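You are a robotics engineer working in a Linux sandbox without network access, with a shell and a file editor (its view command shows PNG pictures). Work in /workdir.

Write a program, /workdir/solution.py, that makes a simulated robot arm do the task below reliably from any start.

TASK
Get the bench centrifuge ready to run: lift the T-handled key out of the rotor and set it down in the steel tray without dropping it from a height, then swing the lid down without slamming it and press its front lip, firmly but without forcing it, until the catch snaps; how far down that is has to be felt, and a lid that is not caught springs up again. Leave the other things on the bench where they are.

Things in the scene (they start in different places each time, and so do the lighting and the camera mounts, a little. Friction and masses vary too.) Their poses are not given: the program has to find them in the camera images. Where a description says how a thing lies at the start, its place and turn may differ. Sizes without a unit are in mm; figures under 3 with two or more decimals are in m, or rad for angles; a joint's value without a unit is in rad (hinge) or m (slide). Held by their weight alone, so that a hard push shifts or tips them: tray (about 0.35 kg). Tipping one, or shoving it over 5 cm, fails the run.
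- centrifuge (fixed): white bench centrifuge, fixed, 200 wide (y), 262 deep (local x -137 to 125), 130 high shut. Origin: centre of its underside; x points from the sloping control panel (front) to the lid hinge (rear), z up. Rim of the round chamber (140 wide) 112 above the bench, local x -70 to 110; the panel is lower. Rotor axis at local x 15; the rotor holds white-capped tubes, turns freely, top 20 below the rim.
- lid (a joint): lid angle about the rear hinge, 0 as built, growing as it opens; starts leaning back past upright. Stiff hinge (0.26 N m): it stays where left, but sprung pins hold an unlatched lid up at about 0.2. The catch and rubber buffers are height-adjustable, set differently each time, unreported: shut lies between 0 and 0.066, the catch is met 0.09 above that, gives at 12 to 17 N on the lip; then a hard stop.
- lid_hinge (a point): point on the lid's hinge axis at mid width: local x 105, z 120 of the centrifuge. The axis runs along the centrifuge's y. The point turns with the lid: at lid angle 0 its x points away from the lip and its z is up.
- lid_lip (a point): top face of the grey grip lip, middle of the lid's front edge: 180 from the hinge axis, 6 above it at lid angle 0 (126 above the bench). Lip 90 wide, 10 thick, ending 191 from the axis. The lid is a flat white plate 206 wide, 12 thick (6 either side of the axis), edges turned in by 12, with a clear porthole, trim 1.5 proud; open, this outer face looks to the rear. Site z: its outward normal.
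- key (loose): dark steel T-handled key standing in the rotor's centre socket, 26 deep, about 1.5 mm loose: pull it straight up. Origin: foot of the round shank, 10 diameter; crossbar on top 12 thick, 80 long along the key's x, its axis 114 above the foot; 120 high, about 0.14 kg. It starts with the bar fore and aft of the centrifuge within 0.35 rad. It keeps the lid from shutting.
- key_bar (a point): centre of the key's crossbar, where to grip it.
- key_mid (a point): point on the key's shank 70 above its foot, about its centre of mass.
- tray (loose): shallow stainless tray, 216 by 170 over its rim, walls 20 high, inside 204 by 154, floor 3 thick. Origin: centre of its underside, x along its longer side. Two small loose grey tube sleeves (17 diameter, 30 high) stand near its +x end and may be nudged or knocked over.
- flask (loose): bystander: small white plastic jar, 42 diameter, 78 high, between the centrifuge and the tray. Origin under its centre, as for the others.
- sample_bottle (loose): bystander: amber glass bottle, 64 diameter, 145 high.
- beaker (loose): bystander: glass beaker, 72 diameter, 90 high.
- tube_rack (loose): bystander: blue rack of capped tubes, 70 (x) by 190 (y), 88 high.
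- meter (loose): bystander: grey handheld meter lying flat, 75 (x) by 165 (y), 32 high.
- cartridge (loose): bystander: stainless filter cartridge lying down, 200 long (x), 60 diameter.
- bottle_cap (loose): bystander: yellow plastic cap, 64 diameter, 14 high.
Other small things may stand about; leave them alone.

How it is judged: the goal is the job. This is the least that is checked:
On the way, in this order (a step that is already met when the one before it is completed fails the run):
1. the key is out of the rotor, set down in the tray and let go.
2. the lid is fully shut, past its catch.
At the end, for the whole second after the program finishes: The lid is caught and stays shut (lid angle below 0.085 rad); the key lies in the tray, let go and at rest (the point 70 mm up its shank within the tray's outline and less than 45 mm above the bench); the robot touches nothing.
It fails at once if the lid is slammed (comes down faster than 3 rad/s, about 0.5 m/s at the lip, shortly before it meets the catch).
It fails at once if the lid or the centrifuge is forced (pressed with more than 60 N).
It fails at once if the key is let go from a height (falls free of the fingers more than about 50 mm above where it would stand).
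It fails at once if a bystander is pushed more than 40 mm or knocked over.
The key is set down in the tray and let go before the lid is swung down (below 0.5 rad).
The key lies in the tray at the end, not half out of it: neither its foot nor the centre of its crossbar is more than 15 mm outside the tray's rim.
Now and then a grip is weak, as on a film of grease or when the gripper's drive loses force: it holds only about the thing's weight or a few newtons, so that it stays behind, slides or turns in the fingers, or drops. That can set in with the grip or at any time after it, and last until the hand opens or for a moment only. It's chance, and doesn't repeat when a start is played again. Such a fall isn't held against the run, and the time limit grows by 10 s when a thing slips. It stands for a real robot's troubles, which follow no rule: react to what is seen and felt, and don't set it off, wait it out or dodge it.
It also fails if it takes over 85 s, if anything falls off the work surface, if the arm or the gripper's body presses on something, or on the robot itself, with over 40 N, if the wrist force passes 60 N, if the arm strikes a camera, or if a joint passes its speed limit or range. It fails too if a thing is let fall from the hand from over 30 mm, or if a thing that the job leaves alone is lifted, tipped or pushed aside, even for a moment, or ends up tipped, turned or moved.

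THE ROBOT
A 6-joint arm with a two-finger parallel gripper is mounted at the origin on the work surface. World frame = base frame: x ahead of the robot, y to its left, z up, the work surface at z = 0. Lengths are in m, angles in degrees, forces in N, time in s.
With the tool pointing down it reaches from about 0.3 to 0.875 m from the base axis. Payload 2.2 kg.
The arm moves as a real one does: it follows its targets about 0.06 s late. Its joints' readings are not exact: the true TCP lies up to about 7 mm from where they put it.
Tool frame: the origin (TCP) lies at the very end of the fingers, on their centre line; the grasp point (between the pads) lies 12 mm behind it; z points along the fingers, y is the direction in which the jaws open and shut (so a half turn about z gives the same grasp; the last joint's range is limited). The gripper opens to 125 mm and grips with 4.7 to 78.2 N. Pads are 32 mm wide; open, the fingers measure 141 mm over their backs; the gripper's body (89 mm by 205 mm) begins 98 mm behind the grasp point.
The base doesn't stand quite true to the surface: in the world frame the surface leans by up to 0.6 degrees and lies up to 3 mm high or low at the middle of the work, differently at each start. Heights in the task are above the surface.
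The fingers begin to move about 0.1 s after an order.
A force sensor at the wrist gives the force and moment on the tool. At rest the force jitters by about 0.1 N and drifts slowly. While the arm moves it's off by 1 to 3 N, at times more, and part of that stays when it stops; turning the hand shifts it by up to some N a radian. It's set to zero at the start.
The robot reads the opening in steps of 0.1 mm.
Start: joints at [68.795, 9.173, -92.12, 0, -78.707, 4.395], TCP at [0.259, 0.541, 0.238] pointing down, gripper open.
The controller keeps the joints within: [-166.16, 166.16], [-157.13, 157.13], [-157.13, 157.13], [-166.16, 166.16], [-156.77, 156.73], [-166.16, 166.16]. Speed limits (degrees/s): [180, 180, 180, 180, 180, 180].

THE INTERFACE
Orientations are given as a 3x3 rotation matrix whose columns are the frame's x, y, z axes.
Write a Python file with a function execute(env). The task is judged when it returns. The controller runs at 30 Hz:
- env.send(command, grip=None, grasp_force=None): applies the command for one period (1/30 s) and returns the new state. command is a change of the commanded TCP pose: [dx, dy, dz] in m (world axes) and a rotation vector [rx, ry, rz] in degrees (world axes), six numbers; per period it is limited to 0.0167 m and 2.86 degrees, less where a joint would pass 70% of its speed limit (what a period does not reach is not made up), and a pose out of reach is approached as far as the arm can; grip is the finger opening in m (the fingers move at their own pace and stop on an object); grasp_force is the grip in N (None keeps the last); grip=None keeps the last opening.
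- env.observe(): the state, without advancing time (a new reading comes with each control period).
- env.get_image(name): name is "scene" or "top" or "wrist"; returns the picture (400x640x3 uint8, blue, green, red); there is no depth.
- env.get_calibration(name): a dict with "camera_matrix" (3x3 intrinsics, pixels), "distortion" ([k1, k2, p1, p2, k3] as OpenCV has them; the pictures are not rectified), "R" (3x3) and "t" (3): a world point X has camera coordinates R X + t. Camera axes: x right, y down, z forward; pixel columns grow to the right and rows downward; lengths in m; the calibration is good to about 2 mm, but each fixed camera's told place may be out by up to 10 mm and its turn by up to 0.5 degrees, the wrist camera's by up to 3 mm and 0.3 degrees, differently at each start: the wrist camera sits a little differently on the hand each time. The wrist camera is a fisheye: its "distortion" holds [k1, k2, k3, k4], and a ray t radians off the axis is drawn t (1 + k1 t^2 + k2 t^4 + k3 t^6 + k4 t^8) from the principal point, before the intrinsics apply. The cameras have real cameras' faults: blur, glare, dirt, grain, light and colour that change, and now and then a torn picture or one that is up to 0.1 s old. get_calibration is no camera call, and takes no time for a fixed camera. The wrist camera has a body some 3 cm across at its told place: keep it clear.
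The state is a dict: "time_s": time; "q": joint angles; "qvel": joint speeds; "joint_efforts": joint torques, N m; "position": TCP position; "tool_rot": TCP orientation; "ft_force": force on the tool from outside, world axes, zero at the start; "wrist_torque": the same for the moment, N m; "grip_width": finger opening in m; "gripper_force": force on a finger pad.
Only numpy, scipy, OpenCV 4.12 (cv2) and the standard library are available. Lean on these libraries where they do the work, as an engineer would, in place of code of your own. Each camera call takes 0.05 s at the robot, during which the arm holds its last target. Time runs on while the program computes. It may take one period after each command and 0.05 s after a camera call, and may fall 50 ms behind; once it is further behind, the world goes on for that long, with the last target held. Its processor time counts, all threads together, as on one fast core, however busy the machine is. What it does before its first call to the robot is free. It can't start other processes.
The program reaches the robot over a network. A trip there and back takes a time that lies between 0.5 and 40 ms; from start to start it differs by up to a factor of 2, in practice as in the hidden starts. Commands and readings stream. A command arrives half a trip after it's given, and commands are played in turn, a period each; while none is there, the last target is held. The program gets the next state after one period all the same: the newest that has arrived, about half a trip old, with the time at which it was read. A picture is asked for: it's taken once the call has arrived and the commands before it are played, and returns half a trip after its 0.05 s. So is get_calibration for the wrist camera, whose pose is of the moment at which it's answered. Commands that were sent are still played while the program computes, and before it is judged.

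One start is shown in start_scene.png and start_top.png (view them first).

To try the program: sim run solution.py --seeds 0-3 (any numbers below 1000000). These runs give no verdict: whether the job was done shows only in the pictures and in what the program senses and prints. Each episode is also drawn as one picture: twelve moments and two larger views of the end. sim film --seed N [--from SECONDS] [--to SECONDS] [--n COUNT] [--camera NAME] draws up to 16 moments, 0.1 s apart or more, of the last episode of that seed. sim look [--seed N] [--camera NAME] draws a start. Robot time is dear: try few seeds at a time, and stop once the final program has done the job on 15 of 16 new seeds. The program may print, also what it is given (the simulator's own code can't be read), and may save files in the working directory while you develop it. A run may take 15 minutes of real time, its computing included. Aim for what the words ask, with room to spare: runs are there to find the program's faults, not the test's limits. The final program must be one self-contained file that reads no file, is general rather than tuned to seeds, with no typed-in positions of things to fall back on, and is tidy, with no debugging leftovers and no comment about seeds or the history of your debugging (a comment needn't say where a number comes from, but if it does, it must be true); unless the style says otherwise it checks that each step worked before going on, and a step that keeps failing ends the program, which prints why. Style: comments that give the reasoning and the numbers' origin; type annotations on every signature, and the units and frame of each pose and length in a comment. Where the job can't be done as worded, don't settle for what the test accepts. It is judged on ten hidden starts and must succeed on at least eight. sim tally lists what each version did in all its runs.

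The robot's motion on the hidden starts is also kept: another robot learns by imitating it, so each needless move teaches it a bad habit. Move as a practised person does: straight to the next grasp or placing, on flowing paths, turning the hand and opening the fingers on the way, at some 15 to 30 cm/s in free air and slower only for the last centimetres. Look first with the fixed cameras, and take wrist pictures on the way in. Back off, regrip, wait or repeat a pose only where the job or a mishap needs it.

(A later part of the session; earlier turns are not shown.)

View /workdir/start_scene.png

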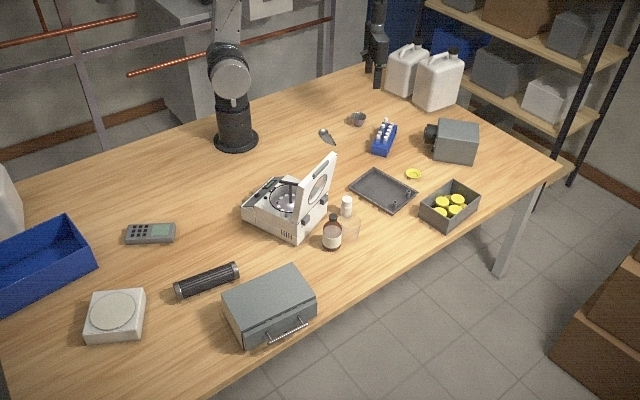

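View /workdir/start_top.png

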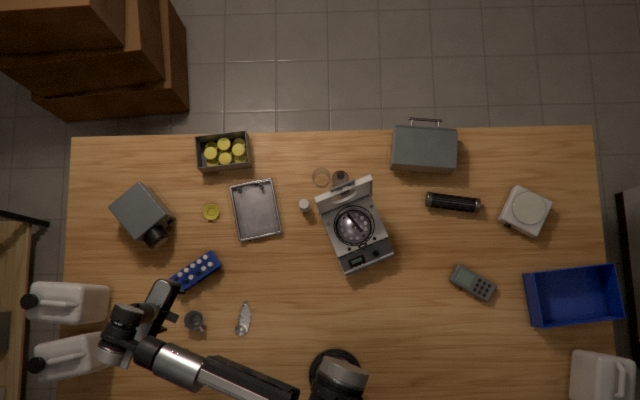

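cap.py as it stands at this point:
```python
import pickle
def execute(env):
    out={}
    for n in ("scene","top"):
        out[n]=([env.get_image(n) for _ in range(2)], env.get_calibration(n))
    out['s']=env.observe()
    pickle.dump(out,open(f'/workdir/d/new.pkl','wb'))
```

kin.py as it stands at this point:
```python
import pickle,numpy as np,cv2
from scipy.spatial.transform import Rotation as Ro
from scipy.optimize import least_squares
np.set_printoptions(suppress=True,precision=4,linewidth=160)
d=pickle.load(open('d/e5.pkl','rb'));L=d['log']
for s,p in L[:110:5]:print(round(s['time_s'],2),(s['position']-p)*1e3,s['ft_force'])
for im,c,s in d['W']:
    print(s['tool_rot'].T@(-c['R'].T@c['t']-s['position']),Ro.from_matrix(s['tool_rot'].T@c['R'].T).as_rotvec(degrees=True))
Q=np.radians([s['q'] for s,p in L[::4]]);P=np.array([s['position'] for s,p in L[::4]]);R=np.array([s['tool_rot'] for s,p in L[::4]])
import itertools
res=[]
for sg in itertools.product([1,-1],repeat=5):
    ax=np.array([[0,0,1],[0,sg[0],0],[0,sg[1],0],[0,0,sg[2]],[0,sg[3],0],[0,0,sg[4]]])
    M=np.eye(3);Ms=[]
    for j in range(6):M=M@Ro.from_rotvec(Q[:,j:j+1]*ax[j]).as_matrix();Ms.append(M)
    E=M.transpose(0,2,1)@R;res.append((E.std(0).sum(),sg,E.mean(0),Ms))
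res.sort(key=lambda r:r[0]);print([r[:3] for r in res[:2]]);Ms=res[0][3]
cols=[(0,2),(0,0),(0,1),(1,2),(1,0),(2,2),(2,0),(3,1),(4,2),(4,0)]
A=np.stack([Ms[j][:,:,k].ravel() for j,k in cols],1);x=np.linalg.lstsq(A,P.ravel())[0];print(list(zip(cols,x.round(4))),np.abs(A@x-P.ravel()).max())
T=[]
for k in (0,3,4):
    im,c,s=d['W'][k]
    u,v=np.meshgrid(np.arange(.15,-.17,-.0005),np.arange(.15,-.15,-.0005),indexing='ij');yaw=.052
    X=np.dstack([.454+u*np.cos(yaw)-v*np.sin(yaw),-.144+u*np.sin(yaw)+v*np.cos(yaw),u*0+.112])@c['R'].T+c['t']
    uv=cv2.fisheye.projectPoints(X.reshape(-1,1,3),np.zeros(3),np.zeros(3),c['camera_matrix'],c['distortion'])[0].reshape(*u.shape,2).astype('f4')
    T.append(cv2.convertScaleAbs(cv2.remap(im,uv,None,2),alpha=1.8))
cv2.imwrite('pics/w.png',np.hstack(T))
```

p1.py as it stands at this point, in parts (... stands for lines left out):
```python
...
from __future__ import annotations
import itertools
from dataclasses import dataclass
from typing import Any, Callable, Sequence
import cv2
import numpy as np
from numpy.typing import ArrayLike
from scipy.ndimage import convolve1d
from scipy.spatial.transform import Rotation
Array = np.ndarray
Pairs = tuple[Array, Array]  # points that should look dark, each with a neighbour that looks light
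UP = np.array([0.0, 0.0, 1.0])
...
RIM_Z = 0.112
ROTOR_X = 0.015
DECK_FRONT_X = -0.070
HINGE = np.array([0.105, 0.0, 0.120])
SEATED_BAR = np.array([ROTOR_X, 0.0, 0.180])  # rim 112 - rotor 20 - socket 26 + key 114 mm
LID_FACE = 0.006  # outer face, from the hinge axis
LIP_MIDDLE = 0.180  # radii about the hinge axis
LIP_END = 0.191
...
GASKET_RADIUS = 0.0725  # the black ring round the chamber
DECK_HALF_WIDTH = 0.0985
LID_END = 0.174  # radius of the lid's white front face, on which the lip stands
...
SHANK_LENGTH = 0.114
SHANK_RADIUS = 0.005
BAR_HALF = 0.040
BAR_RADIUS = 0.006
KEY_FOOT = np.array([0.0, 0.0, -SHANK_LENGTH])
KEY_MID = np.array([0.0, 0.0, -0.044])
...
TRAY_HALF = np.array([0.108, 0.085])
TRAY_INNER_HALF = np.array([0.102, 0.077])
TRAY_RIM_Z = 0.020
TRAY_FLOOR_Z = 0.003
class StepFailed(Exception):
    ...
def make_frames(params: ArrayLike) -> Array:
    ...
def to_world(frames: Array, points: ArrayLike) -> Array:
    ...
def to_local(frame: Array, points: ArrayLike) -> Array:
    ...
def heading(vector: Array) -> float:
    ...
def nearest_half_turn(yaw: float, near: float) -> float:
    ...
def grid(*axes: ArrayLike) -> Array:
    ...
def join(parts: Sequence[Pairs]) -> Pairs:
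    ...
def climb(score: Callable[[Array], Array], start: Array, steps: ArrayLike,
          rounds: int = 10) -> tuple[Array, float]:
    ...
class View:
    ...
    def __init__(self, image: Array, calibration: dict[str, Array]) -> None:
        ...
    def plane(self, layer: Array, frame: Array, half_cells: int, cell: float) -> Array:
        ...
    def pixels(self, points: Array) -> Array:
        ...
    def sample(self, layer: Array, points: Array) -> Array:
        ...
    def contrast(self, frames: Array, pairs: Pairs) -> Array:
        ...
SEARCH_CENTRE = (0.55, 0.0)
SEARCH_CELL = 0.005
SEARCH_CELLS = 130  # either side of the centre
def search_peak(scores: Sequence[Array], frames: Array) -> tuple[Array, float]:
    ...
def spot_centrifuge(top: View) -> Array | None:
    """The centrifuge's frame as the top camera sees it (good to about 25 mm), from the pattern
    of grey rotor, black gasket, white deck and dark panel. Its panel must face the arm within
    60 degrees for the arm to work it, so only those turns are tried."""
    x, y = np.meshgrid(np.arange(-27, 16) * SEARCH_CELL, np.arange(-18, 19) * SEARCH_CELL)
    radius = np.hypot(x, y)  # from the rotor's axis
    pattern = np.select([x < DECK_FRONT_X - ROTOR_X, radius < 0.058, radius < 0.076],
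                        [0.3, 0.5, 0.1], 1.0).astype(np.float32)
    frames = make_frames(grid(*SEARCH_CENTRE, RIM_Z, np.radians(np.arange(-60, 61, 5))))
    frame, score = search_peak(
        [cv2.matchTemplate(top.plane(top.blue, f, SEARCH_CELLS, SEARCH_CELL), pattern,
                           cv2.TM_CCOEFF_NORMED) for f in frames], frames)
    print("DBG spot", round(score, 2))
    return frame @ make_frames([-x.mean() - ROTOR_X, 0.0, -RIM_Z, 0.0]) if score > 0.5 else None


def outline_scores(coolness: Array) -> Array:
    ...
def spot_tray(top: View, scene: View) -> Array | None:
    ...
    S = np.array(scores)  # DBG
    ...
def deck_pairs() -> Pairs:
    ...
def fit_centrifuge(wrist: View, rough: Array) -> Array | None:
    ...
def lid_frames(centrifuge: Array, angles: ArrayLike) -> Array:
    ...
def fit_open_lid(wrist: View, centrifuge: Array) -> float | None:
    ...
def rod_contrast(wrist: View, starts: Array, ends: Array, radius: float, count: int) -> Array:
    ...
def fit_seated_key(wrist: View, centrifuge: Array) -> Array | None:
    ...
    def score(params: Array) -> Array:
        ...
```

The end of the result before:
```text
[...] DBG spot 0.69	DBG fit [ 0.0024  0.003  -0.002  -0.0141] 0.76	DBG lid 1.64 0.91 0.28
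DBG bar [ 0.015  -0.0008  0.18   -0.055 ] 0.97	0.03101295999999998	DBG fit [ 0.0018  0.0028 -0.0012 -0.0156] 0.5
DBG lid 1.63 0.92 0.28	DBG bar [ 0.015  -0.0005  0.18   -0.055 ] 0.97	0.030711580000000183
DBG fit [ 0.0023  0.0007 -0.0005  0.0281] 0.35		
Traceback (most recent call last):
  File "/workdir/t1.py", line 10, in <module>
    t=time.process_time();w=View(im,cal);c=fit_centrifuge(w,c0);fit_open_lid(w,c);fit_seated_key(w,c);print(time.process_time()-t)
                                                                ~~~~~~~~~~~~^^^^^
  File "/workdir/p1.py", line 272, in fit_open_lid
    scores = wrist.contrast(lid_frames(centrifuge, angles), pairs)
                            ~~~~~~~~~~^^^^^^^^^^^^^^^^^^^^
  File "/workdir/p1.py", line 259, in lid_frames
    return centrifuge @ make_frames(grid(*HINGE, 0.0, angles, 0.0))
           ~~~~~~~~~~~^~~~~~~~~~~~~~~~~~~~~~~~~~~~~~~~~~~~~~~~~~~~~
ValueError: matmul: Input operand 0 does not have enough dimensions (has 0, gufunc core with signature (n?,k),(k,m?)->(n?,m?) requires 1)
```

```bash
cd /workdir; sed -i 's/if score > 0.5 else None/if score > 0.4 else None/' p1.py; cat > p2.py <<'E'


# ------------------------------------------------------------------------------------ motion

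PERIOD = 1 / 30
FAST = 0.28  # m/s in free air
TURN_RATE = np.radians(60.0)  # rad/s; the controller allows 86 degrees/s
TOOL_AXES = np.diag([1.0, -1.0, -1.0])  # the tool's axes in the hand's frame
BUMP_FORCE = 15.0  # an unplanned contact: well over the sensor's 3 N error, well under 40 N


def pose_of(frame: Array) -> Array:
    """A frame as [x, y, z, yaw, pitch, roll]."""
    return np.r_[frame[:3, 3], Rotation.from_matrix(frame[:3, :3]).as_euler("ZYX")]


def shifted(frame: Array, offset: ArrayLike) -> Array:
    """The frame moved by an offset in world axes."""
    return make_frames([*np.asarray(offset), 0.0]) @ frame


@dataclass
class Leg:
    """A straight stretch of a path."""
    hand: Array  # the hand's frame at its end
    speed: float = FAST  # m/s
    opening: float | None = None  # finger opening (m) reached by its end
    squeeze: float | None = None  # grip force (N) reached by its end


class Arm:
    """Smooth, force-watched motion of the hand, and its camera."""

    def __init__(self, env: Any) -> None:
        self.env = env
        self.state = env.observe()
        self.hand = self.measured_hand()  # the commanded frame
        self.opening = float(self.state["grip_width"])
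        self.squeeze = FIRM_GRIP
        self.force_zero = np.zeros(3)

    def measured_hand(self) -> Array:
        """The hand's frame according to the joints."""
        frame = make_frames([*self.state["position"], 0.0])
        frame[:3, :3] = self.state["tool_rot"] @ TOOL_AXES
        return frame

    def force(self) -> Array:
        """Force on the hand in world axes since the last tare()."""
        return self.state["ft_force"] - self.force_zero

    def tare(self) -> None:
        """Take the present force as zero, since the sensor's offset shifts with each move."""
        self.force_zero = np.array(self.state["ft_force"])

    def step(self, hand: Array) -> None:
        """Command the hand's frame for one period."""
        turn = Rotation.from_matrix(hand[:3, :3] @ self.hand[:3, :3].T).as_rotvec(degrees=True)
        self.state = self.env.send(np.r_[hand[:3, 3] - self.hand[:3, 3], turn],
                                   grip=self.opening, grasp_force=self.squeeze)
        self.hand = hand

    def hold(self, seconds: float, until: Callable[[], bool] | None = None) -> None:
        """Keep still for this long, or until the condition holds."""
        for _ in range(round(seconds / PERIOD)):
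            self.step(self.hand)
            if until and until():
                return

    def move(self, legs: Sequence[Leg], until: Callable[[], bool] | None = None,
             blend: float = 0.5, force_limit: float = BUMP_FORCE) -> bool:
        """Run through the legs without stopping; True if the condition ended the move early.
        Averaging the timed path over the blend (s) eases it in and out and rounds its corners."""
        rows, times = [np.r_[pose_of(self.hand), self.opening, self.squeeze]], [0.0]
        for leg in legs:
            last = rows[-1]
            row = np.r_[pose_of(leg.hand), last[6] if leg.opening is None else leg.opening,
                        last[7] if leg.squeeze is None else leg.squeeze]
            times.append(times[-1] + max(np.linalg.norm(row[:3] - last[:3]) / leg.speed,
                                         np.linalg.norm(row[3:6] - last[3:6]) / TURN_RATE, 1e-3))
            rows.append(row)
        ticks = np.arange(PERIOD - blend / 2, times[-1] + blend / 2, PERIOD)
        path = np.column_stack([np.interp(ticks, times, column) for column in np.array(rows).T])
        window = np.hanning(2 * int(blend / 2 / PERIOD) + 1)
        for row in convolve1d(path, window / window.sum(), axis=0, mode="nearest"):
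            self.opening, self.squeeze = float(row[6]), float(row[7])
            self.step(make_frames(row[:6]))
            if until and until():
                return True
            if np.linalg.norm(self.force()) > force_limit:
                self.step(self.measured_hand())
                raise StepFailed(f"the hand ran into something at {self.hand[:3, 3].round(3)}")
        return False

    def view(self, camera: str) -> View:
        """A picture from one of the cameras."""
        return View(self.env.get_image(camera), self.env.get_calibration(camera))
E
cat > p3.py <<'E'


# -------------------------------------------------------------------------------------- task

FIRM_GRIP = 40.0
LOOSE_GRIP = 6.0
GRASP_TILT = np.radians(30.0)
LAY_TILT = np.radians(24.0)
GRIP_DEPTH = 0.016
KEY_IN_HAND = make_frames([0.0, 0.0, GRIP_DEPTH, 0.0, GRASP_TILT, 0.0])


def execute(env: Any) -> None:
    arm = Arm(env)
    top, scene = arm.view("top"), arm.view("scene")
    rough, tray = spot_centrifuge(top), spot_tray(top, scene)
    look = rough @ make_frames([-0.055, 0.0, 0.265, 0.0, -np.radians(20), 0.0])
    mid = (pose_of(look) + pose_of(arm.hand)) / 2
    mid[2] = 0.27
    arm.move([Leg(make_frames(mid), opening=0.08), Leg(look, opening=0.05)], blend=0.7)
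    arm.hold(0.1)
    wrist = arm.view("wrist")
    print("err", (pose_of(arm.measured_hand()) - pose_of(arm.hand)).round(4))
    cen = fit_centrifuge(wrist, rough)
    a0, key = fit_open_lid(wrist, cen), fit_seated_key(wrist, cen)
    tray = shifted(tray, cen[:3, 3] - rough[:3, 3])
    grasp = key @ np.linalg.inv(KEY_IN_HAND)
    arm.tare(); env.mark("approach")
    arm.move([Leg(grasp @ make_frames([0, 0, 0.035, 0]), 0.2, opening=0.04), Leg(grasp, 0.1)], blend=0.4)
    arm.opening = 0.0; env.mark("close")
    arm.hold(0.6)
    side = np.sign(to_local(cen, tray[:3, 3])[1])
    fall = -side
    rest = np.arctan2(SHANK_LENGTH - BAR_RADIUS, BAR_HALF - SHANK_RADIUS)
    ground = tray @ make_frames([-0.072, -fall * 0.035, TRAY_FLOOR_Z, 0, 0, -fall * 0.1])
    def hand_at(lean):
        bar = to_world(make_frames([0, 0, 0, 0, lean, 0]), [-SHANK_RADIUS, 0, SHANK_LENGTH])
        return ground @ make_frames([*bar, 0, LAY_TILT, 0]) @ make_frames([0, 0, -GRIP_DEPTH, 0])
    touch = hand_at(GRASP_TILT + LAY_TILT)
    clear = shifted(grasp, 0.07 * UP)
    beside = pose_of(clear) * 0.55 + pose_of(touch) * 0.45
    beside[:3] = clear[:3, 3] + side * 0.15 * cen[:3, 1]
    env.mark("lift")
    arm.move([Leg(shifted(grasp, 0.03 * UP), 0.1), Leg(clear, 0.2), Leg(make_frames(beside)),
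              Leg(shifted(touch, 0.1 * UP)), Leg(shifted(touch, 0.02 * UP), 0.2),
              Leg(shifted(touch, 0.012 * UP), 0.08, squeeze=LOOSE_GRIP), Leg(touch, 0.05), Leg(hand_at(rest), 0.05)])
    arm.view("wrist")
    env.mark("release")
    down = shifted(arm.hand, fall * 0.028 * tray[:3, 1])
    above = tray @ make_frames([-0.03, 0, 0.15, 0, 0.15, 0])
    arm.opening = 0.014
    arm.hold(0.1)
    arm.move([Leg(down, 0.04, opening=0.08), Leg(shifted(down, 0.03 * UP), 0.12), Leg(above)], blend=0.4)
    arm.view("wrist")
    tip = to_local(cen, to_world(lid_frames(cen, a0)[0], [-LIP_END, 0, LID_FACE]))
    def push(angle, radius, overhang=0.0):
        point = to_local(cen, to_world(lid_frames(cen, angle)[0], [-radius, 0, LID_FACE]))
        return cen @ make_frames([point[0] + 0.016 - overhang, 0, point[2], 0])
    env.mark("lid"); arm.tare()
    legs = [Leg(cen @ make_frames([tip[0] + 0.045, side * 0.16, tip[2] + 0.025, 0]), opening=0.0, squeeze=FIRM_GRIP),
            Leg(cen @ make_frames([tip[0] + 0.045, side * 0.015, tip[2] - 0.022, 0]))]
    legs += [Leg(push(1.5, 0.168), 0.1)]
    legs += [Leg(push(a, np.interp(a, [0.4, 1.3], [0.183, 0.168])), 0.18) for a in np.linspace(1.4, 0.3, 12)]
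    legs += [Leg(push(0.22, 0.183), 0.06), Leg(push(-0.06, 0.183), 0.02)]
    arm.move(legs, until=lambda: arm.force()[2] > 24, force_limit=35)
    env.mark("pressed")
    print("angle", (to_local(cen, arm.state["position"])[2] - 0.126) / 0.183)
    arm.hold(0.2)
    arm.move([Leg(shifted(arm.hand, 0.03 * UP), 0.05), Leg(shifted(arm.hand, 0.1 * UP))], force_limit=50)
    arm.view("wrist")
E
cat > harness.py <<'E'


_inner = execute
class _Env:
    def __init__(s, e): s.e=e; s.log=[]; s.pics=[]; s.marks=[]; s.p=None
    def observe(s):
        o=s.e.observe()
        if s.p is None: s.p=np.array(o['position'])
        return o
    def mark(s, m): s.marks.append((len(s.log), m))
    def send(s, c, grip=None, grasp_force=None):
        grip, grasp_force = _fault(s, grip, grasp_force)
        o=s.e.send(c, grip=grip, grasp_force=grasp_force); s.p=s.p+c[:3]; s.log.append((o,s.p,grip,grasp_force)); return o
    def get_image(s, n): s.im=s.e.get_image(n); return s.im
    def get_calibration(s, n):
        c=s.e.get_calibration(n); s.pics.append((n,s.im,c,s.e.observe())); s.mark('pic'); return c
def _fault(s, g, f): return g, f
def execute(env):
    import pickle
    e=_Env(env)
    try: _inner(e)
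    finally: pickle.dump(dict(log=e.log,pics=e.pics,marks=e.marks),open('/workdir/d/new.pkl','wb'))
E
cat > go.sh <<'E'
cat p1.py p2.py p3.py > solution.py; cat solution.py harness.py $FAULT > dev.py
for s in "$@"; do sim run dev.py --seeds $s | grep -v '^1 run'; mv d/new.pkl d/r$s$TAG.pkl; done
E
cat > show.py <<'E'
import pickle,sys,numpy as np,cv2
np.set_printoptions(suppress=True,precision=1,linewidth=160)
d=pickle.load(open(f'd/r{sys.argv[1]}.pkl','rb'));M=dict(d['marks'])
if len(sys.argv)>2:
  a,b,k=float(sys.argv[2]),float(sys.argv[3]),int(sys.argv[4])
  for i,(s,p,g,f) in enumerate(d['log']):
    if a<=s['time_s']<=b:
        if i in M:print(M[i])
        if i%k==0:print(f"{s['time_s']:.2f}",s['position']*1e3,f"dz{(p-s['position'])[2]*1e3:.1f}",s['ft_force'],f"w{s['grip_width']*1e3:.1f}/{g*1e3:.0f} f{s['gripper_force']:.1f}/{f:.0f}")
I=[cv2.resize(cv2.convertScaleAbs(p[1],alpha=min(2.5,110/p[1][:300].mean())),None,fx=1.4,fy=1.4) for p in d['pics'] if p[0]=='wrist'][:8]
if len(I)%2:I.append(I[0]*0)
cv2.imwrite('pics/w.png',np.vstack([np.hstack(I[i:i+2]) for i in range(0,len(I),2)]))
E
bash go.sh 3; python3 show.py 3 3 30 3
```

View /workdir/pics/w.png

```text
seed 3: ran (20.44 s, 0.21 s of it while the program computed)
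  peaks (forces smoothed over 0.04 s; joint_speed as a share of its limit): {'wrist_N': 32.24, 'joint_speed': 0.59}
  printed:
    DBG spot 0.64
    DBG tray 0.55 second 0.29
    err [ 0.0019  0.0051  0.009   0.0007 -0.0158 -0.0019]
    DBG fit [-0.0023  0.0187 -0.0014 -0.0109] 0.74
    DBG lid 1.66 0.86 0.38
    DBG bar [ 0.015  -0.0002  0.18   -0.055 ] 0.97
    angle 0.018317612004749635
seed 3 drawn, picture: /workdir/pics/film_14_3.png
3.06 [370.7 -90.2 273.1] dz-7.8 [-0.4 -2.  -0.6] w54.0/51 f0.0/40
3.16 [ 373.4 -106.8  272.5] dz-7.4 [-0.3 -1.3 -0.9] w52.1/50 f0.0/40
3.26 [ 375.1 -115.   272.3] dz-7.3 [-0.1 -1.3 -0.8] w50.9/50 f0.0/40
3.36 [ 377.  -116.7  273.2] dz-8.2 [-0.1 -0.9 -0.6] w50.2/50 f0.0/40
3.46 [ 377.9 -116.6  273.9] dz-8.9 [-0.3 -0.3 -0.5] w50.0/50 f0.0/40
approach
3.63 [ 378.5 -116.9  274.1] dz-9.1 [ 0.  -0.4 -0.6] w50.0/50 f0.0/40
3.73 [ 379.3 -116.7  274.1] dz-11.4 [-0.6 -0.4 -0.5] w50.0/50 f0.0/40
3.83 [ 384.3 -115.8  272.4] dz-18.4 [ 0.2 -0.9  1.8] w49.8/48 f0.0/40
3.93 [ 391.2 -109.5  260.6] dz-20.7 [-0.  -0.2  1. ] w48.9/46 f0.0/40
4.03 [ 400.5 -101.   244.8] dz-20.0 [ 0.3 -0.9 -0.3] w47.2/44 f0.0/40
4.13 [410.5 -92.6 229.4] dz-19.4 [ 0.4 -0.4 -0.8] w45.1/42 f0.0/40
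4.23 [420.  -84.7 214.5] dz-17.8 [ 0.8  0.2 -1.1] w43.0/41 f0.0/40
4.33 [427.3 -78.9 201.7] dz-15.4 [-0.6 -0.6 -1.9] w41.2/40 f0.0/40
4.43 [433.5 -76.8 192.9] dz-15.3 [-0.3 -0.2 -0.2] w40.2/40 f0.0/40
4.53 [438.9 -75.8 184.9] dz-15.0 [-0.1 -0.  -0.5] w40.0/40 f0.0/40
4.63 [442.1 -74.5 177.1] dz-11.4 [-0.1  0.  -1. ] w40.0/40 f0.0/40
4.73 [443.3 -74.  173.4] dz-8.6 [ 0.  -0.1 -1.1] w40.0/40 f0.0/40
close
4.83 [444.2 -74.3 173.9] dz-9.2 [-0.1 -0.2 -0.1] w40.0/0 f0.0/40
4.93 [443.9 -74.2 173.7] dz-8.9 [-0.4 -0.2 -0.8] w32.3/0 f0.0/40
5.03 [444.2 -74.2 174.1] dz-9.4 [-0.4  0.7 -0.3] w10.7/0 f40.2/40
5.13 [444.3 -74.4 174.2] dz-9.4 [ 0.4 -0.6 -0.4] w10.6/0 f40.0/40
5.23 [444.3 -74.3 174.2] dz-9.4 [ 0.1 -0.4 -0.5] w10.6/0 f40.0/40
5.33 [444.3 -74.3 174.2] dz-9.4 [ 0.1 -0.3 -0.4] w10.6/0 f40.0/40
lift
5.43 [444.3 -74.3 174.1] dz-9.3 [ 0.  -0.3  0.2] w10.6/0 f40.0/40
5.53 [444.3 -74.3 174.1] dz-8.6 [ 0.2 -0.2 -0. ] w10.6/0 f40.0/40
5.63 [443.8 -74.1 174.3] dz-5.1 [ 0.8 -0.8 -1.6] w10.6/0 f40.0/40
5.73 [442.2 -73.7 177.2] dz-0.4 [ 0.2 -0.9 -3.2] w10.6/0 f40.0/40
5.83 [443.1 -74.1 187.6] dz-0.4 [ 0.4 -0.4 -2.4] w10.6/0 f40.0/40
5.93 [443.4 -74.3 200. ] dz0.8 [ 0.   0.2 -2.2] w10.6/0 f40.0/40
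6.03 [443.3 -74.3 214.9] dz2.0 [-0.4 -0.9 -2.4] w10.6/0 f40.0/40
6.13 [442.4 -72.5 231.4] dz-2.1 [ 0.2 -3.1 -1.4] w10.6/0 f40.0/40
6.23 [438.3 -60.9 242.8] dz-8.6 [-1.  -3.  -0.6] w10.6/0 f40.0/40
6.33 [430.4 -36.8 246.5] dz-11.7 [-0.9 -0.9 -2.2] w10.6/0 f40.0/40
6.43 [421.4  -8.  246.7] dz-11.9 [ 0.3 -0.2 -2.4] w10.6/0 f40.0/40
6.53 [412.1  19.8 246.1] dz-11.6 [-1.  -0.2 -2. ] w10.6/0 f40.0/40
6.63 [404.9  46.4 245.6] dz-12.7 [-0.4  0.9 -1.1] w10.6/0 f40.0/40
6.73 [405.4  70.6 243.3] dz-15.0 [-1.3  0.2 -0.9] w10.6/0 f40.0/40
6.83 [416.2  92.5 237.4] dz-16.0 [-1.3  0.3 -1.9] w10.6/0 f40.0/40
6.93 [432.8 112.8 229.1] dz-15.0 [ 0.3 -0.6 -2.1] w10.6/0 f40.0/40
7.03 [450.3 133.  220.8] dz-14.0 [ 0.3 -1.  -2.2] w10.6/0 f40.0/40
7.13 [467.9 153.6 212.9] dz-13.4 [ 1.  -0.2 -3.3] w10.6/0 f40.0/40
7.23 [485.4 174.2 205. ] dz-12.9 [ 0.6 -0.8 -2.1] w10.6/0 f40.0/40
7.33 [502.8 194.8 197.1] dz-12.3 [-0.8 -1.  -1.3] w10.6/0 f40.0/40
7.43 [520.2 215.5 189.1] dz-11.7 [ 0.3 -0.3 -2.4] w10.6/0 f40.0/40
7.53 [537.6 236.1 181.1] dz-11.0 [ 1.3 -0.9 -2.1] w10.6/0 f40.0/40
7.63 [555.  256.5 172.8] dz-11.3 [ 0.6  0.5 -1.6] w10.6/0 f40.0/40
7.73 [570.2 273.6 161.7] dz-12.9 [ 1.9  0.4 -0.8] w10.6/0 f40.0/40
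7.83 [577.9 282.5 146. ] dz-14.8 [ 2.7  0.2 -1.7] w10.6/0 f40.0/40
7.93 [578.  284.2 128.2] dz-16.8 [-0.   0.3 -2.1] w10.6/0 f39.9/40
8.03 [577.5 284.2 112. ] dz-19.5 [-0.2 -0.8 -1.4] w10.7/0 f36.7/37
8.13 [576.6 284.3  95.3] dz-17.3 [-0.4 -0.9 -2.5] w10.9/0 f25.5/26
8.23 [575.6 284.1  82.1] dz-13.2 [-0.5 -0.3 -2.9] w11.3/0 f12.5/12
8.33 [576.  284.3  75.3] dz-12.1 [ 0.  -0.6 -2.4] w11.5/0 f6.5/7
8.43 [577.1 284.8  71.4] dz-13.0 [ 0.  -0.7 -1.4] w11.5/0 f6.0/6
8.53 [577.4 284.9  66.6] dz-12.7 [ 0.2 -0.6 -1.6] w11.5/0 f6.0/6
8.63 [577.6 284.9  60.7] dz-11.3 [-0.5 -0.4 -2.1] w11.5/0 f6.0/6
8.73 [580.4 285.6  56.6] dz-11.5 [-0.2 -0.2 -1.6] w11.5/0 f6.0/6
8.83 [583.5 285.5  52.6] dz-11.8 [-0.5 -0.3 -1. ] w11.5/0 f6.0/6
8.93 [586.4 285.3  48.2] dz-11.8 [ 0.1 -0.7 -1.3] w11.5/0 f6.0/6
9.03 [589.  285.1  43.9] dz-11.7 [ 0.1  0.  -1.5] w11.5/0 f6.0/6
9.13 [591.4 284.8  39.7] dz-10.8 [-0.  -0.4 -1.9] w11.5/0 f6.0/6
9.23 [593.  284.5  36.5] dz-9.4 [-0.  -0.3 -1.8] w11.5/0 f6.0/6
9.33 [593.7 284.4  35.5] dz-8.7 [-0.3 -0.5 -1.5] w11.5/0 f6.0/6
release
9.51 [594.1 284.5  35.8] dz-9.0 [ 0.2 -0.5 -1.2] w11.5/14 f6.0/6
9.61 [594.1 284.4  35.8] dz-9.0 [-0.1 -0.6 -0.6] w12.6/14 f0.0/6
9.71 [594.1 284.5  35.9] dz-9.2 [-0.1 -0.5 -0.5] w13.8/15 f0.0/6
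9.81 [594.1 284.3  35.9] dz-9.1 [-0.3 -0.2 -0.8] w14.2/19 f0.0/6
9.91 [594.6 282.5  36.4] dz-9.6 [ 0.2  0.  -0.1] w17.0/27 f0.0/6
10.01 [593.7 278.2  36.3] dz-9.5 [-0.2 -0.3 -1. ] w23.4/36 f0.2/6
10.11 [592.6 273.7  36. ] dz-9.2 [-0.1 -0.2 -1.2] w32.2/45 f0.2/6
10.21 [591.8 269.8  36. ] dz-9.2 [ 0.1 -0.4 -1. ] w41.6/55 f0.2/6
10.31 [591.1 265.9  36. ] dz-9.2 [-0.3 -0.7 -1. ] w51.0/64 f0.2/6
10.41 [590.2 262.   36. ] dz-8.4 [ 0.1 -0.5 -1.5] w60.4/73 f0.2/6
10.51 [589.5 258.5  37. ] dz-4.4 [-0.5 -0.5 -1.3] w69.6/79 f0.0/6
10.61 [588.9 256.6  43.5] dz-0.5 [-0.1 -1.2 -1.9] w76.4/80 f0.0/6
10.71 [588.8 256.1  55.3] dz2.0 [ 1.3  0.2 -1.9] w79.4/80 f0.0/6
10.81 [585.3 253.3  70.8] dz6.1 [ 1.9 -1.2 -2.3] w79.9/80 f0.0/6
10.91 [573.1 254.6  92.2] dz7.8 [ 0.7 -1.4 -1.9] w80.0/80 f0.0/6
11.01 [557.8 258.3 119.3] dz3.9 [ 0.5  0.1 -0.3] w80.0/80 f0.0/6
11.11 [542.9 261.2 144.2] dz-3.3 [-1.6 -0.2  0.6] w80.0/80 f0.0/6
11.21 [533.  264.5 161.3] dz-13.4 [-1.9  0.9  2.3] w80.0/80 f0.0/6
11.31 [531.  264.7 164.6] dz-16.0 [-0.7  0.4  0.9] w80.0/80 f0.0/6
lid
11.47 [530.4 262.4 157.5] dz-8.7 [-0.4 -0.1 -1.2] w80.0/80 f0.0/6
11.57 [530.6 261.8 157.1] dz-5.1 [-0.4 -0.1 -0.7] w80.0/79 f0.0/7
11.68 [530.4 258.  160.6] dz2.7 [ 0.1  0.4 -2.6] w79.1/74 f0.0/9
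11.78 [530.2 247.5 175.1] dz7.6 [-0.2  0.2 -2.4] w75.6/65 f0.0/12
11.88 [531.1 232.4 197.5] dz7.5 [ 0.7  0.4 -1. ] w68.6/56 f0.0/16
11.97 [531.9 215.9 221.6] dz6.0 [ 0.   0.2 -1.2] w59.5/46 f0.0/21
12.07 [531.9 199.2 244.6] dz5.6 [ 0.1 -0.7 -1.1] w49.8/36 f0.0/25
12.18 [532.  182.6 267.2] dz5.5 [-0.2 -0.4 -0. ] w40.0/26 f0.0/29
12.28 [531.2 165.7 289. ] dz6.2 [-0.6 -0.2  0.3] w30.3/16 f0.0/33
12.38 [530.9 149.  310.6] dz4.2 [-0.7  0.6 -0.4] w20.5/8 f0.0/37
12.47 [533.4 131.5 329.6] dz-5.5 [-1.1 -0.2  1.6] w11.2/2 f0.0/39
12.57 [538.6 110.1 336.3] dz-14.8 [-0.   0.5  1.4] w4.2/0 f0.0/40
12.68 [546.2  85.2 331.4] dz-18.1 [0.2 0.7 0.5] w0.9/0 f0.0/40
12.78 [555.   59.6 322. ] dz-17.3 [ 0.3 -0.3 -0.8] w0.4/0 f0.0/40
12.88 [562.9  34.2 311.9] dz-15.5 [ 0.2 -0.4 -0.3] w0.4/0 f0.0/40
12.97 [569.6  10.  302.2] dz-12.2 [ 1.1 -0.5 -1.2] w0.4/0 f0.0/40
13.07 [572.5  -8.5 296.6] dz-9.6 [ 1.1 -2.3 -1.3] w0.4/0 f0.0/40
13.18 [569.6 -17.9 295.5] dz-9.1 [ 1.4 -1.  -0.9] w0.4/0 f0.0/40
13.28 [561.3 -22.2 295.8] dz-9.3 [-0.1 -0.9 -0.7] w0.4/0 f0.0/40
13.38 [554.4 -25.9 296.9] dz-10.4 [2.9 2.7 1. ] w0.4/0 f1.2/40
13.47 [546.3 -31.2 297.1] dz-10.6 [2.3 2.1 0.5] w0.4/0 f1.2/40
13.57 [537.1 -37.3 296.3] dz-10.2 [ 1.6  2.1 -0.5] w0.4/0 f1.1/40
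13.68 [525.3 -43.6 295.1] dz-10.5 [1.9 2.  0.5] w0.4/0 f1.1/40
13.78 [509.7 -49.7 293.3] dz-11.5 [1.8 1.7 1.2] w0.4/0 f1.0/40
13.88 [492.7 -55.7 290.1] dz-12.2 [ 1.   1.  -0.9] w0.4/0 f0.9/40
13.97 [476.4 -61.8 285.9] dz-13.4 [ 1.3  1.5 -1.3] w0.4/0 f0.8/40
14.07 [460.5 -67.6 280.3] dz-14.9 [ 0.5  1.  -0.2] w0.4/0 f0.8/40
14.18 [445.2 -73.1 272.9] dz-16.2 [ 1.8  0.6 -0.7] w0.4/0 f0.7/40
14.28 [430.7 -78.3 263.8] dz-17.3 [ 1.5  1.2 -0.5] w0.4/0 f0.6/40
14.38 [417.2 -83.1 253.1] dz-18.4 [1.4 1.  0.1] w0.4/0 f0.6/40
14.47 [404.7 -87.5 241. ] dz-19.3 [ 1.1  0.7 -0.1] w0.4/0 f0.5/40
14.57 [393.5 -91.6 227.6] dz-20.2 [0.8 0.2 0.2] w0.4/0 f0.5/40
14.68 [383.7 -95.  213. ] dz-20.3 [ 0.3 -0.  -0.1] w0.4/0 f0.5/40
14.78 [375.8 -97.6 198.5] dz-18.0 [-0.1  0.5 -0.2] w0.4/0 f0.4/40
14.88 [371.  -99.4 186.9] dz-14.7 [-1.1 -0.5 -0.1] w0.4/0 f0.4/40
14.97 [ 369.8 -100.2  180.1] dz-13.2 [-0.9 -0.2  0.2] w0.4/0 f0.4/40
15.07 [ 369.5 -100.5  175.6] dz-12.3 [-0.6 -0.9  0.4] w0.4/0 f0.4/40
15.18 [ 369.1 -100.5  172.3] dz-11.3 [-0.2 -0.6  0.7] w0.4/0 f0.4/40
15.28 [ 368.9 -100.4  169.9] dz-10.9 [-0.6 -0.7  0.6] w0.4/0 f0.4/40
15.38 [ 368.6 -100.4  167.8] dz-10.8 [-0.1 -0.5  0.6] w0.4/0 f0.4/40
15.47 [ 368.3 -100.4  165.6] dz-10.6 [-0.3 -0.6  0.4] w0.4/0 f0.4/40
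15.57 [ 368.  -100.4  163.5] dz-10.5 [-0.4 -0.7  0.3] w0.4/0 f0.4/40
15.68 [ 367.7 -100.4  161.5] dz-10.4 [-0.1 -0.4  0.5] w0.4/0 f0.4/40
15.78 [ 367.5 -100.5  159.5] dz-10.4 [-0.2 -0.5  0.4] w0.4/0 f0.4/40
15.88 [ 367.2 -100.6  157.4] dz-10.4 [-0.4 -0.6  0.3] w0.4/0 f0.4/40
15.97 [ 367.  -100.7  155.6] dz-10.5 [-0.7 -0.6  2.5] w0.4/0 f1.4/40
16.07 [ 366.6 -100.8  153.8] dz-10.7 [-2.1 -0.4  2.5] w0.4/0 f1.5/40
16.18 [ 366.2 -100.9  151.7] dz-10.5 [-2.1 -0.9  3.2] w0.4/0 f1.6/40
16.27 [ 365.7 -101.1  149.5] dz-10.4 [-2.7 -1.   3.7] w0.4/0 f1.8/40
16.38 [ 365.4 -101.2  147.5] dz-10.3 [-3.5 -1.2  4.1] w0.4/0 f1.9/40
16.48 [ 365.4 -101.2  145.5] dz-10.3 [-3.5 -0.9  4.1] w0.4/0 f2.0/40
16.57 [ 365.3 -101.3  143.7] dz-10.6 [-4.2 -0.3 10. ] w0.4/0 f5.6/40
16.68 [ 365.2 -101.3  142.9] dz-11.7 [-5.7  0.  11.6] w0.4/0 f5.4/40
16.77 [ 364.8 -101.4  140.6] dz-11.4 [-5.3 -0.4  9.5] w0.4/0 f4.7/40
16.88 [ 364.5 -101.5  138.3] dz-11.1 [-5.  -0.4  7.9] w0.4/0 f4.0/40
16.98 [ 364.2 -101.6  136. ] dz-10.8 [-4.8 -0.8  7. ] w0.4/0 f3.4/40
17.07 [ 363.9 -101.7  133.8] dz-10.6 [-4.6 -1.   5.8] w0.4/0 f2.9/40
17.18 [ 363.6 -101.8  131.6] dz-10.4 [-4.2 -1.1  4.4] w0.4/0 f2.4/40
17.27 [ 363.7 -101.8  129.4] dz-10.2 [-3.4 -1.5  3. ] w0.4/0 f1.9/40
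17.38 [ 364.  -101.8  128.4] dz-11.1 [-5.1  0.  10.7] w0.4/0 f5.2/40
17.48 [ 364.  -101.8  128.1] dz-12.7 [-7.6  1.9 21.1] w0.4/0 f10.6/40
pressed
17.57 [ 364.  -101.8  127.9] dz-13.4 [-9.7  3.6 29.4] w0.4/0 f14.7/40
17.68 [ 364.  -101.8  127.9] dz-13.4 [-9.9  3.6 30.4] w0.4/0 f15.2/40
17.77 [ 364.  -101.8  127.9] dz-13.4 [-9.8  3.8 30.4] w0.4/0 f15.2/40
17.88 [ 364.  -101.8  127.9] dz-13.3 [-9.8  3.7 30.4] w0.4/0 f15.2/40
17.98 [ 364.  -101.8  127.9] dz-12.0 [-9.8  3.8 30.5] w0.4/0 f15.2/40
18.07 [ 364.  -101.8  128. ] dz-9.0 [-7.6  2.5 23.4] w0.4/0 f11.8/40
18.18 [ 363.9 -101.7  128.5] dz-4.8 [-1.9 -1.2  2.5] w0.4/0 f1.5/40
18.27 [ 363.8 -101.   131.8] dz-3.1 [-0.1 -0.1 -1. ] w0.4/0 f0.0/40
18.38 [ 364.  -101.   137.9] dz-4.3 [-0.2 -0.  -0.4] w0.4/0 f0.0/40
18.48 [ 364.1 -101.1  143.8] dz-4.4 [ 0.  -0.  -0.7] w0.4/0 f0.0/40
18.57 [ 363.3 -101.3  150.3] dz-0.4 [ 0.3 -0.2 -1.7] w0.4/0 f0.0/40
18.68 [ 362.3 -101.2  163.2] dz6.3 [-0.4 -0.  -2.6] w0.4/0 f0.0/40
18.77 [ 362.9 -101.3  185.5] dz7.5 [-0.3 -0.5 -1.5] w0.4/0 f0.0/40
18.88 [ 365.1 -101.9  209.9] dz-1.0 [0.  0.2 1.1] w0.4/0 f0.0/40
18.98 [ 366.  -102.2  223.3] dz-9.2 [ 0.3 -0.3  2. ] w0.4/0 f0.0/40
19.07 [ 364.3 -101.8  224.2] dz-9.7 [ 0.3 -0.4 -0.7] w0.4/0 f0.0/40
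```

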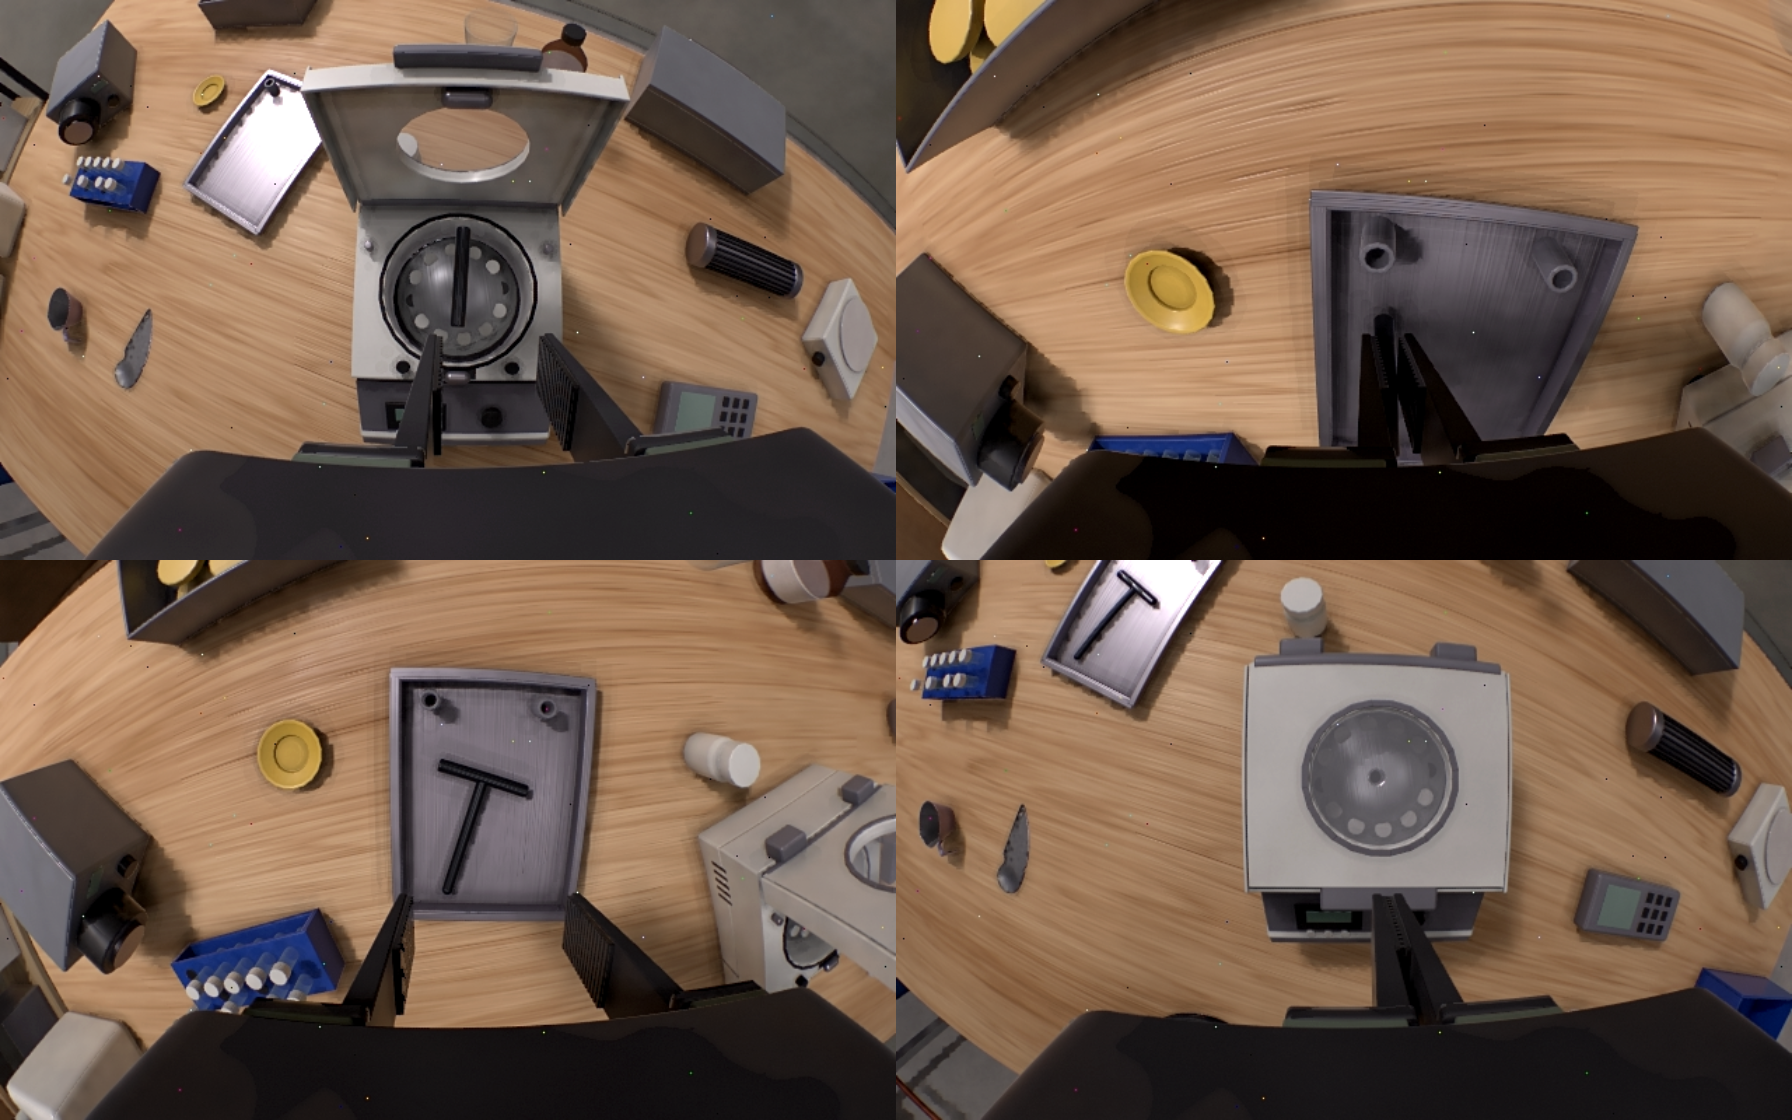

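```bash
cd /workdir; sim film --seed 3 --from 7.2 --to 10.8 --n 16 --camera scene; sim film --seed 3 --from 5.6 --to 10.9 --n 16 --camera wrist; sim film --seed 3 --from 7.7 --to 8.6 --n 4 --camera scene; python3 -c "
import cv2,glob
for f in sorted(glob.glob('pics/film*')):print(f,cv2.imread(f).shape)"
```

```text
picture: /workdir/pics/part_0_3.png
picture: /workdir/pics/part_1_3.png
picture: /workdir/pics/part_2_3.png
pics/film_13_5.png (1125, 1200, 3)
pics/film_14_3.png (1125, 1200, 3)
```

View /workdir/pics/part_0_3.png

View /workdir/pics/part_1_3.png

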